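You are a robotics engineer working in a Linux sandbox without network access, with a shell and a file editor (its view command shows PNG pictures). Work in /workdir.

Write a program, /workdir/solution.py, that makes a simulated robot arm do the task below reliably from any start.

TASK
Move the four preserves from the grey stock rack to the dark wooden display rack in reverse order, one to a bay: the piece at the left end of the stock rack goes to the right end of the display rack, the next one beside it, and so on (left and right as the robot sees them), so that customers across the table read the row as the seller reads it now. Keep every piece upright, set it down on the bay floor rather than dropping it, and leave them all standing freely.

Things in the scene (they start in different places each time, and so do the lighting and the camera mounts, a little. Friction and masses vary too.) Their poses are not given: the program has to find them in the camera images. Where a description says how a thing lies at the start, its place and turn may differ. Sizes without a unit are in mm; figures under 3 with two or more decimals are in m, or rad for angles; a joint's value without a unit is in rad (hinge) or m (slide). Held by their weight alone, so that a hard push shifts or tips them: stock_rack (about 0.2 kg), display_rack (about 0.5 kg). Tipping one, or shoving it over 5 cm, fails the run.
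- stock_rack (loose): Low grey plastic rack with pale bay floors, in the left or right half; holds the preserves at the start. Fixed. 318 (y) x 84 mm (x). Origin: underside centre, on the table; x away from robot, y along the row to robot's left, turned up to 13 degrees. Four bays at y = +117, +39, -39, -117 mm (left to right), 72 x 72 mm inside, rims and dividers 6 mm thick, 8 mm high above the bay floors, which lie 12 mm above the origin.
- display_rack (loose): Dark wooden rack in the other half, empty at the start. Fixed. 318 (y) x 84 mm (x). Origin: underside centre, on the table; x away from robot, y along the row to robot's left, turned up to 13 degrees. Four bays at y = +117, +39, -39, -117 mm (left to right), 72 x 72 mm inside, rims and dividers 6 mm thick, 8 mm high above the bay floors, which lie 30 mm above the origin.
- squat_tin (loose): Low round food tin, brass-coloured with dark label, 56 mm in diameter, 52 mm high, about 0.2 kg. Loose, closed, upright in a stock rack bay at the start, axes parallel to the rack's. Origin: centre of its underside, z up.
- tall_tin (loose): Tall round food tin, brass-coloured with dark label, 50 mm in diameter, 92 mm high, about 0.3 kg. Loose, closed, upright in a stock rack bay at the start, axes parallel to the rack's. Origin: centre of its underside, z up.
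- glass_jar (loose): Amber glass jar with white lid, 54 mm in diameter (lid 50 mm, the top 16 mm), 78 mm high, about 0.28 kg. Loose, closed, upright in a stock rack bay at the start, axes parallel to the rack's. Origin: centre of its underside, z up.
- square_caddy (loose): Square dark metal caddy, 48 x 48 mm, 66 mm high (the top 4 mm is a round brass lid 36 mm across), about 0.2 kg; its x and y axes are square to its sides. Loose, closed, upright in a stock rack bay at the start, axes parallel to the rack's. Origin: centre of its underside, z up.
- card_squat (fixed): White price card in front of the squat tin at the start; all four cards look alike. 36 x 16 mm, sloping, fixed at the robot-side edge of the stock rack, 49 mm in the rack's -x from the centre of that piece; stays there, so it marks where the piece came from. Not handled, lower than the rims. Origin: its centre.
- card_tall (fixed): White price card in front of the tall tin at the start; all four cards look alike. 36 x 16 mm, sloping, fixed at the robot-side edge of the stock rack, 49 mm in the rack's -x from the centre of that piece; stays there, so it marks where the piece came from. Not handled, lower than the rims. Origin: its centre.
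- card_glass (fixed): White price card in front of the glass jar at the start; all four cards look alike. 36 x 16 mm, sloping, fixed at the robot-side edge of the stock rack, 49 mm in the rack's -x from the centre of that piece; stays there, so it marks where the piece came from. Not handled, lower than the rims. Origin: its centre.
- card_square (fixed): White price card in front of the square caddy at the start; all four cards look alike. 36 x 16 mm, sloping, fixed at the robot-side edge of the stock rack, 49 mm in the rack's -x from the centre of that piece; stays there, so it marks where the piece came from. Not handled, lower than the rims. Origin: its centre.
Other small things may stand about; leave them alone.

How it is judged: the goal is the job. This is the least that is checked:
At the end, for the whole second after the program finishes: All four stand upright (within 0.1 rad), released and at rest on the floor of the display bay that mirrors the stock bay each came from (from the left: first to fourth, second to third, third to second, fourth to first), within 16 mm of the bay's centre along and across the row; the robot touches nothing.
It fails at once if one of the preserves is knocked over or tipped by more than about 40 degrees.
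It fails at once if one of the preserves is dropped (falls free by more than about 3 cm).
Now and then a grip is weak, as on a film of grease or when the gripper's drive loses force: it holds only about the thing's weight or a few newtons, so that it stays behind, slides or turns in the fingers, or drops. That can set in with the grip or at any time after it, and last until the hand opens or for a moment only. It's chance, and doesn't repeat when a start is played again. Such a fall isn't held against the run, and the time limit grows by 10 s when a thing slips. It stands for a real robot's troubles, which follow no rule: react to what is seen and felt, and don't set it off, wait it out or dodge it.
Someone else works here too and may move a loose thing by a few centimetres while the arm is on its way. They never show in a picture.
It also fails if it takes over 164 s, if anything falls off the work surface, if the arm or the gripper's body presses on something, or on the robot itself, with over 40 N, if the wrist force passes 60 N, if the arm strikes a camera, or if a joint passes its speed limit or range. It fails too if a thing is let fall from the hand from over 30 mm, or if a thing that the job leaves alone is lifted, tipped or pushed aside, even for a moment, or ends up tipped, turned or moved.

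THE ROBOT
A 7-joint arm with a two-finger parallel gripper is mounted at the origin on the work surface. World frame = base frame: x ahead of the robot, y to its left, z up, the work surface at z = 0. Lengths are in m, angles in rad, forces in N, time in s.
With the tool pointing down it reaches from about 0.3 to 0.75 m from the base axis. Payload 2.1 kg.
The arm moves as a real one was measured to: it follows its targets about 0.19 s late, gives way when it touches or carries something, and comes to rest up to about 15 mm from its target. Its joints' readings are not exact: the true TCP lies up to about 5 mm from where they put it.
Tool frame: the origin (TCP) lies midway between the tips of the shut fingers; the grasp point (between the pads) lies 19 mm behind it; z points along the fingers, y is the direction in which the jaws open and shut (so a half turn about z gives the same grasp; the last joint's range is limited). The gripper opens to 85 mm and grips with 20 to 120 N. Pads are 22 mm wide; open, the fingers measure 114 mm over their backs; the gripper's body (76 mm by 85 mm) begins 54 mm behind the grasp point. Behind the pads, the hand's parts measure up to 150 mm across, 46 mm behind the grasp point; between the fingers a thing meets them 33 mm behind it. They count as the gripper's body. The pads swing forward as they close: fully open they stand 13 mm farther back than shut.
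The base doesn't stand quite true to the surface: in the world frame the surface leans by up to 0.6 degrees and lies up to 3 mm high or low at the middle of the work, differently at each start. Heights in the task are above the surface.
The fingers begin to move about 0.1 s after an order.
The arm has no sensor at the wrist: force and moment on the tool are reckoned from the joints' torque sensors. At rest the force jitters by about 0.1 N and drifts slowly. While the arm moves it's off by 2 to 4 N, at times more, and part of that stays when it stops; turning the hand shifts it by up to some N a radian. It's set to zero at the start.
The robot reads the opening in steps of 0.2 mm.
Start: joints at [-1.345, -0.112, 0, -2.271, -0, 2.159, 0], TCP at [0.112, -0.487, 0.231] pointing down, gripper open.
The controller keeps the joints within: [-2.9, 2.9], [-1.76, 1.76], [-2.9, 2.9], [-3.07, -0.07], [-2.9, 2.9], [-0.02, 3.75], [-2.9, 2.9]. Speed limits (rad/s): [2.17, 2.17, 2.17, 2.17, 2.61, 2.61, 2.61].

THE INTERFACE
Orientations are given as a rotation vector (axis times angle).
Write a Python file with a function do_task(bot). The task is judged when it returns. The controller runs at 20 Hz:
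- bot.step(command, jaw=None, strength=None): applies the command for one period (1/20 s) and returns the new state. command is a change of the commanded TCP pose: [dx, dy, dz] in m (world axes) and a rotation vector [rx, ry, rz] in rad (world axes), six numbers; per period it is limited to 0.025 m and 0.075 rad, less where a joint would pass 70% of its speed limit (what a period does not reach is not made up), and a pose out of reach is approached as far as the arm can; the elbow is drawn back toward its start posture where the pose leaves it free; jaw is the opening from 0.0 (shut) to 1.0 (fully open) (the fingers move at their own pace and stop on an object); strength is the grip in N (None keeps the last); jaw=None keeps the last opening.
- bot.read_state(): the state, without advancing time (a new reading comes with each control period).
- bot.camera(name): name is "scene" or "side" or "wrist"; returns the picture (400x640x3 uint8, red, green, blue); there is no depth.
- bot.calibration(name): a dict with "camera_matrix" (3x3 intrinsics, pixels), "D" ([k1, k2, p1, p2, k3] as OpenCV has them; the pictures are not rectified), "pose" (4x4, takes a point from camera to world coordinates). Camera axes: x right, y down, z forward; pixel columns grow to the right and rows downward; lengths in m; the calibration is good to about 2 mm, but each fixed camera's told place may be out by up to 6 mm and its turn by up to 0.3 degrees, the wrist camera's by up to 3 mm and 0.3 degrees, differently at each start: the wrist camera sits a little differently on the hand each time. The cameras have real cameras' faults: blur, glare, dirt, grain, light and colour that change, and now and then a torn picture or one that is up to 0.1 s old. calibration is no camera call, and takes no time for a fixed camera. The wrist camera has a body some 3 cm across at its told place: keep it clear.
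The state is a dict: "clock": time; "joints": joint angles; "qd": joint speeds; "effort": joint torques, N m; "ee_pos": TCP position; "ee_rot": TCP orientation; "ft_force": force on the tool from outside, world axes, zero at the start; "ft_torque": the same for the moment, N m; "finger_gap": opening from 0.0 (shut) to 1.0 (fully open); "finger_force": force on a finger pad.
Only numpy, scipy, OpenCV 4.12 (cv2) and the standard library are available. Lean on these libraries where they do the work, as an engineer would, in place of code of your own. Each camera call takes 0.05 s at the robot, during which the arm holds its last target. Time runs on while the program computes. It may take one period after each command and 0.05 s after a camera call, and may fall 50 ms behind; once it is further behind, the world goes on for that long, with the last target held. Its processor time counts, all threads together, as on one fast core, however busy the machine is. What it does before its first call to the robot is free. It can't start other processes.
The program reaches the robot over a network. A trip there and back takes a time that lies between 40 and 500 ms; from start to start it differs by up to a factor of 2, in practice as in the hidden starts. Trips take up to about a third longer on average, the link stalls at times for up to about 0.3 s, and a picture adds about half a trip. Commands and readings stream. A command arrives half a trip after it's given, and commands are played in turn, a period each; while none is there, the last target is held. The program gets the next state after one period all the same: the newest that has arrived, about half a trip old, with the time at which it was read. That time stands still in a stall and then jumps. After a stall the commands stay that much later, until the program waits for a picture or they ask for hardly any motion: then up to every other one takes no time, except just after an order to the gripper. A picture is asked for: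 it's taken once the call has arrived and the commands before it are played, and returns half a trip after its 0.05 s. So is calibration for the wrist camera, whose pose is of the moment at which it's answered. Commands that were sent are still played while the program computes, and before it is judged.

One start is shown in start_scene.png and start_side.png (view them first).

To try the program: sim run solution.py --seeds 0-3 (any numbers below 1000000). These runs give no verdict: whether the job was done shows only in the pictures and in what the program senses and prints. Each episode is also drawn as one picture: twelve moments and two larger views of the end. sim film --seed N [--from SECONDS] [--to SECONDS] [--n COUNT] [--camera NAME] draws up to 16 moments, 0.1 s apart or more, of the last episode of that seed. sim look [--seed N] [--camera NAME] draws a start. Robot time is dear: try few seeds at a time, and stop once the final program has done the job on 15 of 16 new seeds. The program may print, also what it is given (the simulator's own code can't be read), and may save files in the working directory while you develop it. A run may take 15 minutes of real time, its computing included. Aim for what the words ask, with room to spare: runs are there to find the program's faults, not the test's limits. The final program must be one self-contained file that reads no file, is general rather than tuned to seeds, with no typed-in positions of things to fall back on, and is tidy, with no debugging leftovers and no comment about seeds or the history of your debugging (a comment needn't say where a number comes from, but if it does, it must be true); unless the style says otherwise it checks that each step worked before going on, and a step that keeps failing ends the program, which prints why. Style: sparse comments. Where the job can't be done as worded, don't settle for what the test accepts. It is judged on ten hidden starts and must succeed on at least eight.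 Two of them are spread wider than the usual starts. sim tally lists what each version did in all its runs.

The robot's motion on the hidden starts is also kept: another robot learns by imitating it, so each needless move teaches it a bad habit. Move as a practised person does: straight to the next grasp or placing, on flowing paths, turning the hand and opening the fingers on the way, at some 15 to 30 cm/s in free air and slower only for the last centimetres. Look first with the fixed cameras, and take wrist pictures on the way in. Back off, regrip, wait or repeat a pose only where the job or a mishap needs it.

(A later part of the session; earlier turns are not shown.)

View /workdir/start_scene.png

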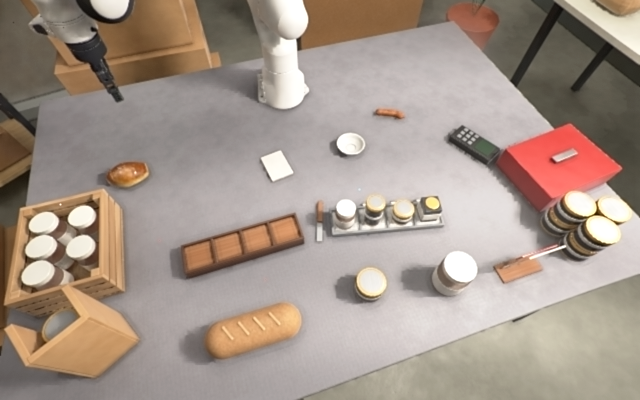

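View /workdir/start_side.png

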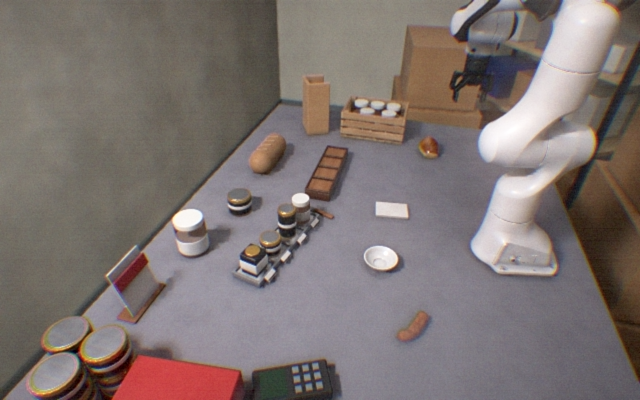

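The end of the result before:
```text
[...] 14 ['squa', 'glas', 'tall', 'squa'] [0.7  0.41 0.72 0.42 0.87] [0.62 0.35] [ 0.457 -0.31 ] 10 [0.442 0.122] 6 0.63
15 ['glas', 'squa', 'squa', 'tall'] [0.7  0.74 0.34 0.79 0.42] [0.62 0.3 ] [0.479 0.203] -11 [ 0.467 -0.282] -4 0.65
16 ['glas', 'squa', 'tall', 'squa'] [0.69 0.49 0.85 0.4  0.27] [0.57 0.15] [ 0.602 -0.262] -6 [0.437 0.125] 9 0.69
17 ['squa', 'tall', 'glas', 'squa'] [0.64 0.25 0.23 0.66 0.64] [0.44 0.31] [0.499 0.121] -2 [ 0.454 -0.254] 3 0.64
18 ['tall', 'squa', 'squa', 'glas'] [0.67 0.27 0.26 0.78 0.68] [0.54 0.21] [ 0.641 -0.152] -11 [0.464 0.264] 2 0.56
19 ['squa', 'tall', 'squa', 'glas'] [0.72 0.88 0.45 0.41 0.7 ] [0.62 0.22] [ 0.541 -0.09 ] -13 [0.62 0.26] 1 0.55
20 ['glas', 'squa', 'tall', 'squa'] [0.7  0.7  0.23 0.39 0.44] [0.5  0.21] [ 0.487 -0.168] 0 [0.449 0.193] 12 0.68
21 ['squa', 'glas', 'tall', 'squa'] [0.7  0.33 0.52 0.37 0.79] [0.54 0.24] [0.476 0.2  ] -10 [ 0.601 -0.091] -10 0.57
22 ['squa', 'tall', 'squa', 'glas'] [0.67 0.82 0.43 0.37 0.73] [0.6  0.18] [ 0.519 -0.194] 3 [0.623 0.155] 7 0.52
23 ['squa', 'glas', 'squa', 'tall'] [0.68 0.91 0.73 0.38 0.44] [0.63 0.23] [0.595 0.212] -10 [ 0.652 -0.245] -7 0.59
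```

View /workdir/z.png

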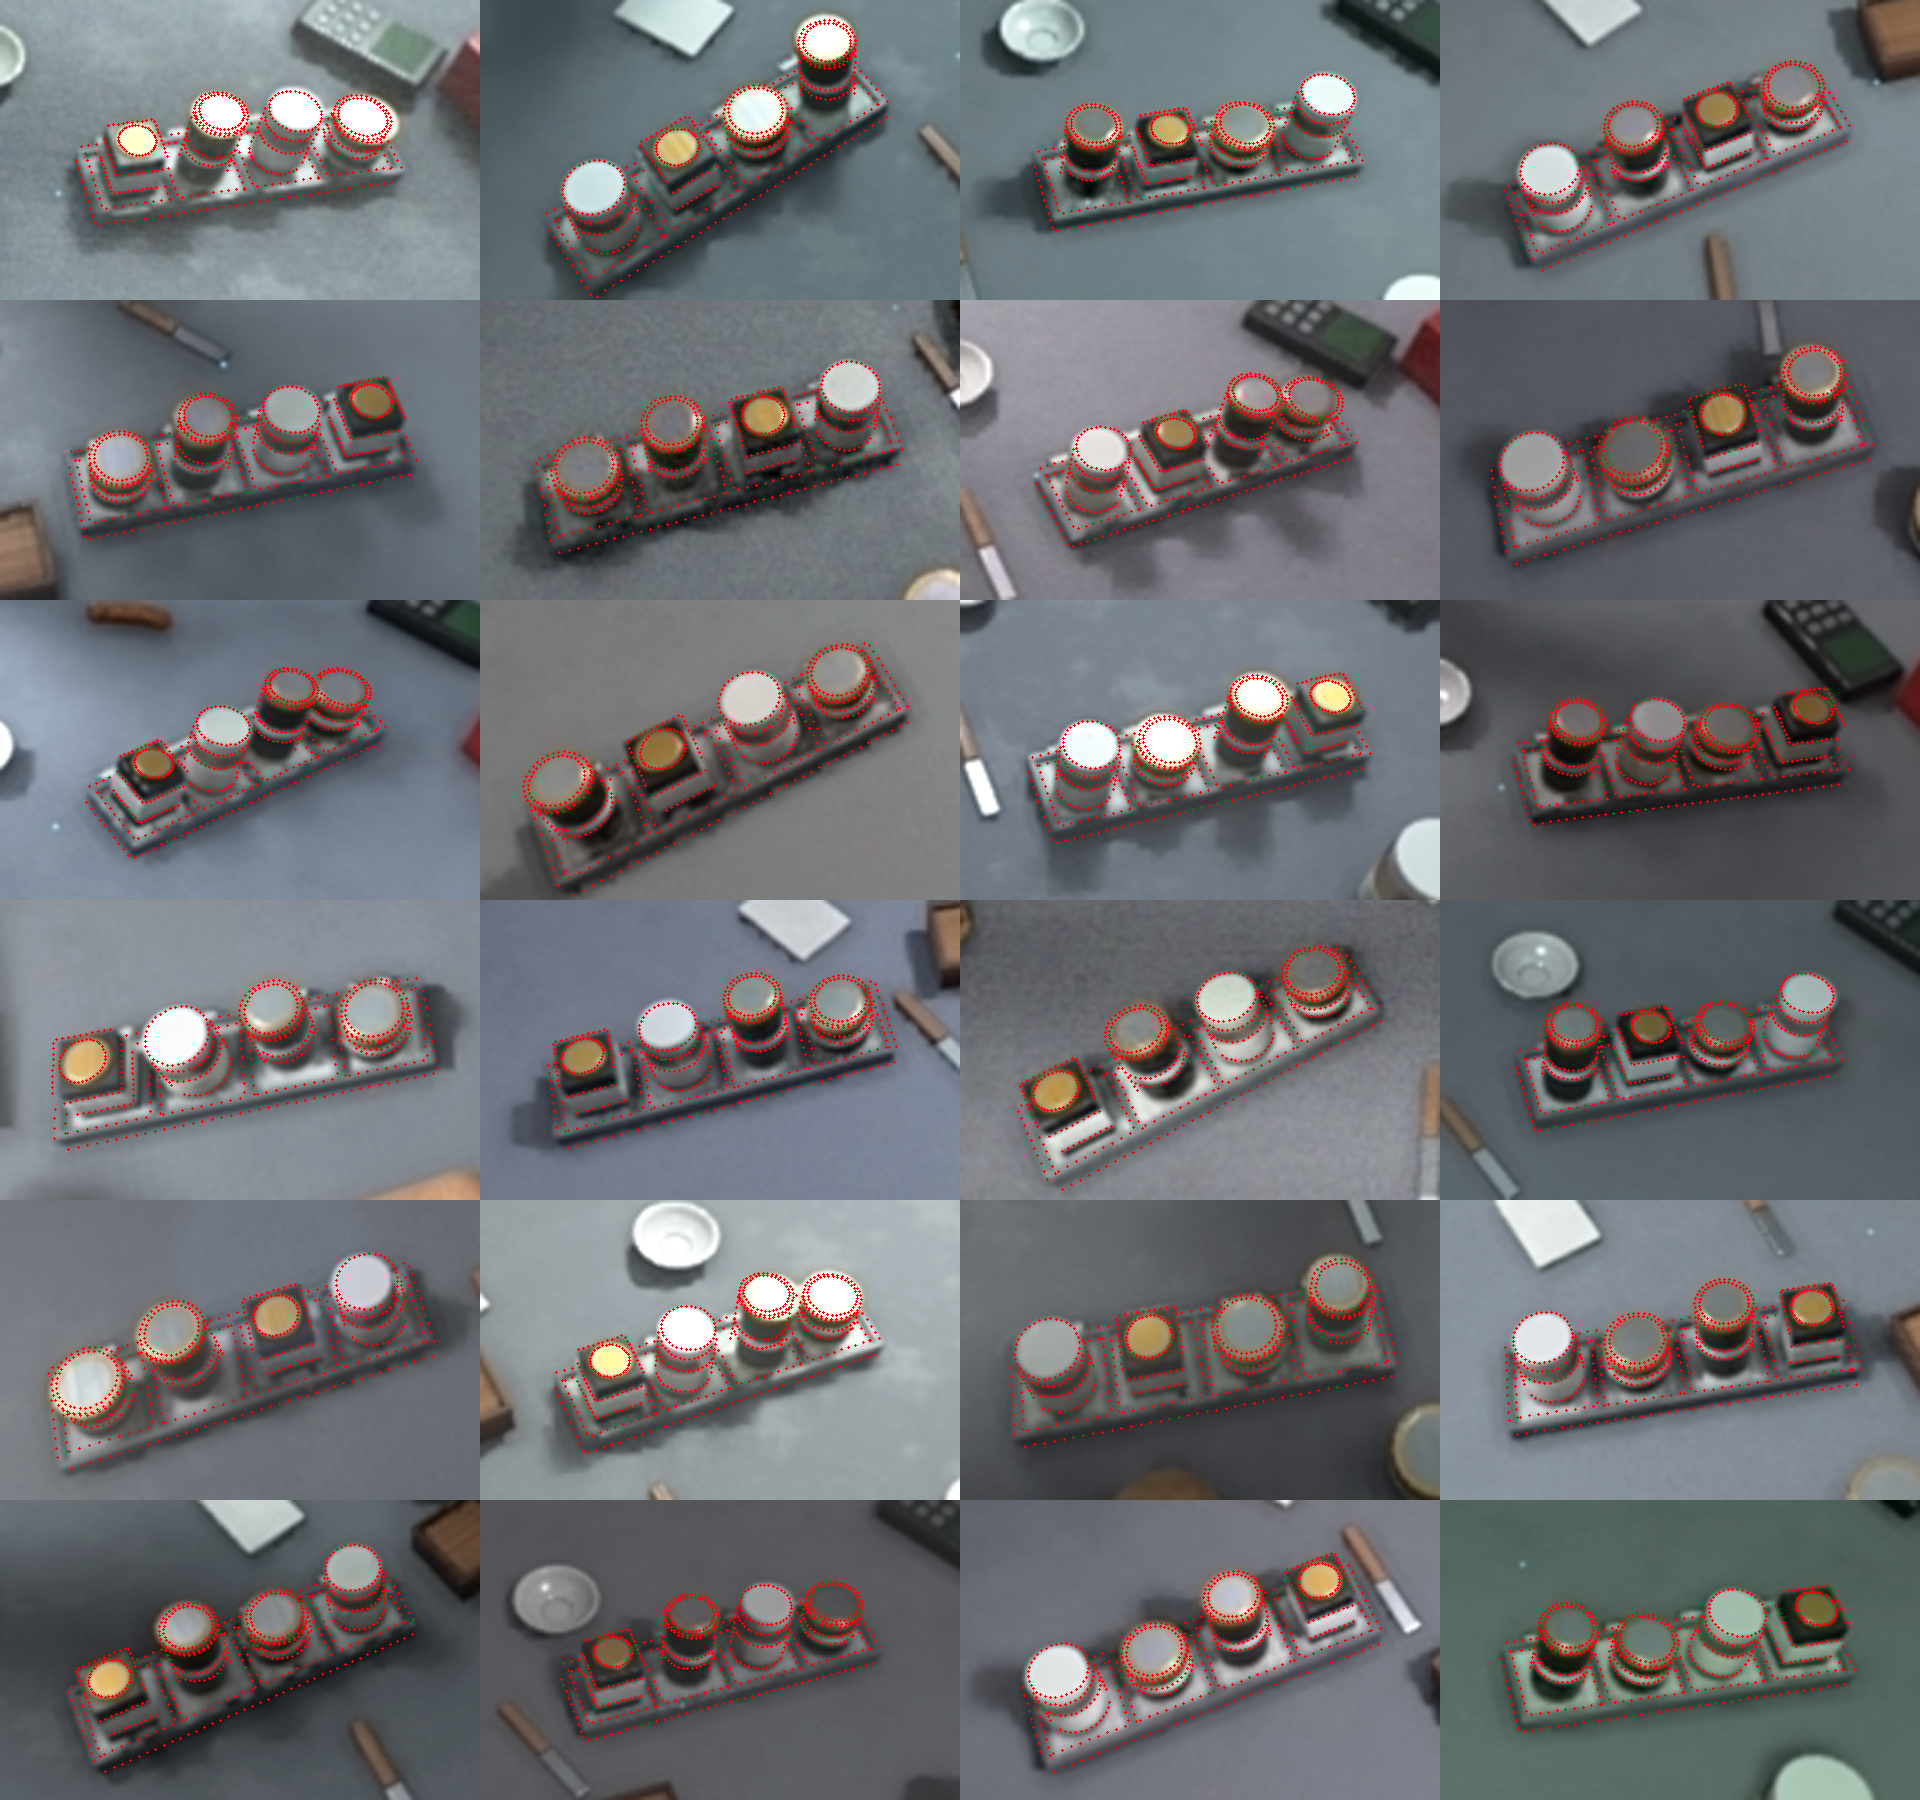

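```bash
cd /workdir; cat > t2.py <<'E'
from vis import *; from dbg import *; import pickle,time
np.set_printoptions(suppress=True,linewidth=150)
d=pickle.load(open(f'data/s3.pkl','rb'))
v=View(d['scene'],d['scene_cal'],d['scene_cal']['pose'],.7)
st,di=Rack('stock',.012,ANY),Rack('display',.03,COOLER)
ps,sc,f=find_racks(v,st,di)
log,pics=pickle.load(open('data/probe.pkl','rb'));ims=[]
def tcp(s):
    T=np.eye(4);T[:3,:3]=Rotation.from_rotvec(s['ee_rot']).as_matrix();T[:3,3]=s['ee_pos'];return T
hand=np.zeros((400,640),'u1');hand[262:,:205]=1;hand[262:,430:]=1;hand[380:]=1
for i,(n,im,c,s0,s1,s2,k) in enumerate(pics):
    if n!='wrist':continue
    print(i,(np.linalg.inv(tcp(s2))@c['pose'])[:3,3].round(4), (s1['ee_pos']-s2['ee_pos']).round(4))
    if i==0: print((np.linalg.inv(tcp(s2))@c['pose']).round(4));continue
    t=time.process_time()
    v=View(im,c,c['pose'],1.5,hand)
    th=[st]+ps if i<8 else [di]
    a=v.search(th,(),.045,.003);b=v.refine(th,(),np.array([.01,.01,.005,0,0,.1]),(6,4,3))
    print('  ',round(a,2),round(b,2),th[0].pose[:3,3].round(4),np.degrees(yaw_of(th[0].pose)).round(1),round(time.process_time()-t,3))
    if i<8:
      keep=[p.pose for p in ps]
      for j,p in enumerate(ps):
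        b=v.refine([p],[q for q in ps if q is not p],np.array([.01,.01,.005,0,0,0]),(6,4,3));print('      ',p.name,round(b,2),p.pose[:3,3].round(4),(to_local(st.bay(j),p.pose[:3,3])*1e3).round(1))
    ims.append(draw(v,th,(),None,k=2)[:,340:940])
    if i<8:
      for p,q in zip(ps,keep):p.pose=q
sheet(ims[1:7],3)
# unwrap from side + scene pictures
prof={k.name:[] for k in KINDS}
for s in range(24):
    d=pickle.load(open(f'data/s{s}.pkl','rb'))
    v=View(d['scene'],d['scene_cal'],d['scene_cal']['pose'],.7)
    ps,sc,f=find_racks(v,st,di)
    for p in ps:
        e=to_local(p.pose,v.pose[:3,3]);o=np.r_[e[:2],0]/np.hypot(*e[:2])
        if p.kind.square:o=np.array([1.,0,0])
        z=np.arange(0,.1,.002);P=to_world(p.pose,o*p.kind.radius+z[:,None]*UP)
        prof[p.name].append(cv2.remap(v.image,v.project(P)[None],None,cv2.INTER_LINEAR)[0])
for k,x in prof.items():
    m=np.mean(x,0);print(k,' '.join('%d:%d/%d'%(2*i,a.mean(),a[0]-a[2]) for i,a in enumerate(m)))
E
python3 t2.py
```

View /workdir/z.png

```text
0 [-0.0693 -0.0014 -0.143 ] [ 0. -0.  0.]
[[-0.0008  0.9616  0.2744 -0.0693]
 [-1.     -0.0006 -0.0007 -0.0014]
 [-0.0005 -0.2744  0.9616 -0.143 ]
 [ 0.      0.      0.      1.    ]]
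1 [-0.0694 -0.0013 -0.143 ] [-0.0017 -0.0002  0.0004]
   0.39 0.49 [ 0.5175 -0.0985  0.0035] 2.0 0.088
       squat tin 0.5 [0.513  0.0158 0.0156] [-0.5 -2.6  0.1]
       square caddy 0.78 [ 0.5177 -0.0594  0.0217] [1.6 0.1 6.2]
       tall tin 0.93 [ 0.5179 -0.1389  0.0095] [-0.9 -1.4 -6.1]
       glass jar 0.82 [ 0.5216 -0.2194  0.0134] [-0.1 -4.  -2.1]
2 [-0.0693 -0.0014 -0.143 ] [-0.     -0.0001 -0.    ]
   0.51 0.47 [ 0.5118 -0.1018  0.0078] 1.8 0.078
       squat tin 0.03 [0.5153 0.0142 0.0196] [ 7.1 -1.1 -0.2]
       square caddy 0.81 [ 0.5112 -0.063   0.024 ] [ 0.6 -0.2  4.2]
       tall tin 0.93 [ 0.5117 -0.1419  0.0111] [-1.3 -1.1 -8.7]
       glass jar 0.83 [ 0.5158 -0.2221  0.0151] [ 0.2 -3.4 -4.7]
3 [-0.0693 -0.0014 -0.143 ] [-0.  0.  0.]
   0.39 0.45 [ 0.5113 -0.1021  0.0056] 2.2 0.068
       squat tin 0.0 [0.5069 0.0148 0.0176] [ 0. -0. -0.]
       square caddy 0.88 [ 0.5098 -0.0636  0.0165] [-0.  -0.4 -1.1]
       tall tin 0.92 [ 0.5114 -0.1423  0.0092] [-1.4 -1.2 -8.4]
       glass jar 0.77 [ 0.5156 -0.2219  0.0146] [-0.2 -2.9 -3. ]
4 [-0.0693 -0.0014 -0.143 ] [-0.     -0.0001  0.    ]
   0.47 0.65 [ 0.5084 -0.1036 -0.0013] 2.7 0.064
       squat tin 0.91 [0.5027 0.0128 0.0086] [-0.2 -0.5 -2.1]
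       square caddy 0.83 [ 0.5075 -0.0584  0.0186] [1.2 6.1 7.9]
       tall tin 0.9 [ 0.5095 -0.1433  0.0104] [-0.8 -0.7 -0.3]
       glass jar 0.0 [ 0.514  -0.2204  0.0107] [-0. -0.  0.]
7 [-0.0693 -0.0014 -0.143 ] [-0. -0.  0.]
   0.64 0.65 [ 0.509  -0.105  -0.0052] 3.1 0.058
       squat tin 0.91 [0.5025 0.0125 0.0093] [-0.2  0.7  2.5]
       square caddy 0.95 [ 0.5074 -0.0624  0.0115] [0.7 3.6 4.7]
       tall tin 0.0 [ 0.5111 -0.1439  0.0068] [-0. -0.  0.]
       glass jar 0.0 [ 0.5153 -0.2218  0.0068] [-0.  0.  0.]
8 [-0.0693 -0.0014 -0.143 ] [ 0.     -0.0002 -0.    ]
   0.33 0.46 [0.4659 0.2982 0.0099] -8.7 0.033
9 [-0.0693 -0.0014 -0.143 ] [-0.0001  0.      0.    ]
   0.33 0.43 [0.4646 0.3027 0.0211] -9.9 0.039
12 [-0.0693 -0.0014 -0.143 ] [ 0. -0.  0.]
   0.34 0.25 [0.4652 0.3034 0.0236] -10.0 0.033
13 [-0.0693 -0.0014 -0.143 ] [ 0. -0. -0.]
   0.3 0.27 [0.4686 0.3236 0.0232] -10.0 0.037
squat tin 0:89/1 2:82/2 4:73/2 6:65/2 8:57/3 10:50/2 12:46/2 14:46/2 16:51/2 18:60/2 20:73/2 22:86/2 24:97/3 26:105/4 28:105/6 30:101/7 32:91/10 34:78/13 36:65/16 38:58/19 40:55/22 42:59/26 44:68/28 46:81/31 48:98/32 50:115/33 52:129/32 54:140/30 56:145/27 58:149/25 60:152/21 62:153/17 64:154/14 66:154/10 68:155/6 70:155/3 72:155/0 74:156/-1 76:156/-3 78:156/-5 80:156/-6 82:156/-7 84:155/-7 86:155/-8 88:155/-8 90:155/-8 92:154/-8 94:154/-8 96:154/-8 98:153/-8
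tall tin 0:116/0 2:109/0 4:98/1 6:87/1 8:76/1 10:66/2 12:56/1 14:50/1 16:44/1 18:41/1 20:40/1 22:39/0 24:38/0 26:38/0 28:38/0 30:38/0 32:39/-1 34:44/-1 36:50/-1 38:61/-1 40:74/-1 42:86/-1 44:96/-1 46:102/-1 48:104/-1 50:100/-1 52:91/-1 54:78/-1 56:65/-1 58:53/-1 60:44/0 62:38/0 64:35/0 66:34/0 68:34/2 70:33/3 72:33/5 74:33/7 76:33/10 78:35/13 80:39/16 82:46/19 84:55/23 86:66/26 88:79/28 90:93/30 92:106/31 94:120/32 96:133/31 98:143/29
glass jar 0:95/-1 2:86/0 4:79/0 6:74/0 8:74/0 10:77/0 12:82/0 14:89/0 16:96/0 18:101/0 20:105/0 22:108/0 24:110/0 26:111/0 28:113/0 30:114/0 32:115/1 34:117/1 36:118/2 38:118/2 40:116/3 42:110/4 44:100/5 46:89/6 48:79/7 50:72/8 52:68/9 54:66/9 56:66/9 58:68/9 60:72/9 62:77/8 64:85/7 66:93/6 68:101/5 70:106/4 72:112/3 74:119/1 76:129/0 78:143/0 80:159/-1 82:175/-2 84:188/-3 86:196/-3 88:201/-3 90:204/-4 92:205/-4 94:205/-4 96:205/-4 98:204/-4
square caddy 0:83/-4 2:74/-4 4:64/-3 6:57/-3 8:54/-3 10:59/-3 12:67/-3 14:77/-2 16:88/-2 18:98/-2 20:104/-2 22:108/-2 24:111/-2 26:114/-2 28:116/-2 30:118/-2 32:120/-2 34:121/-2 36:122/-3 38:119/-3 40:112/-3 42:99/-3 44:84/-3 46:68/-3 48:53/-3 50:42/-3 52:36/-2 54:33/-1 56:35/0 58:39/2 60:43/4 62:48/7 64:52/11 66:55/16 68:59/20 70:67/26 72:79/31 74:94/37 76:110/42 78:125/47 80:134/52 82:139/56 84:140/60 86:140/63 88:139/65 90:138/67 92:137/67 94:136/67 96:135/67 98:133/66
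```

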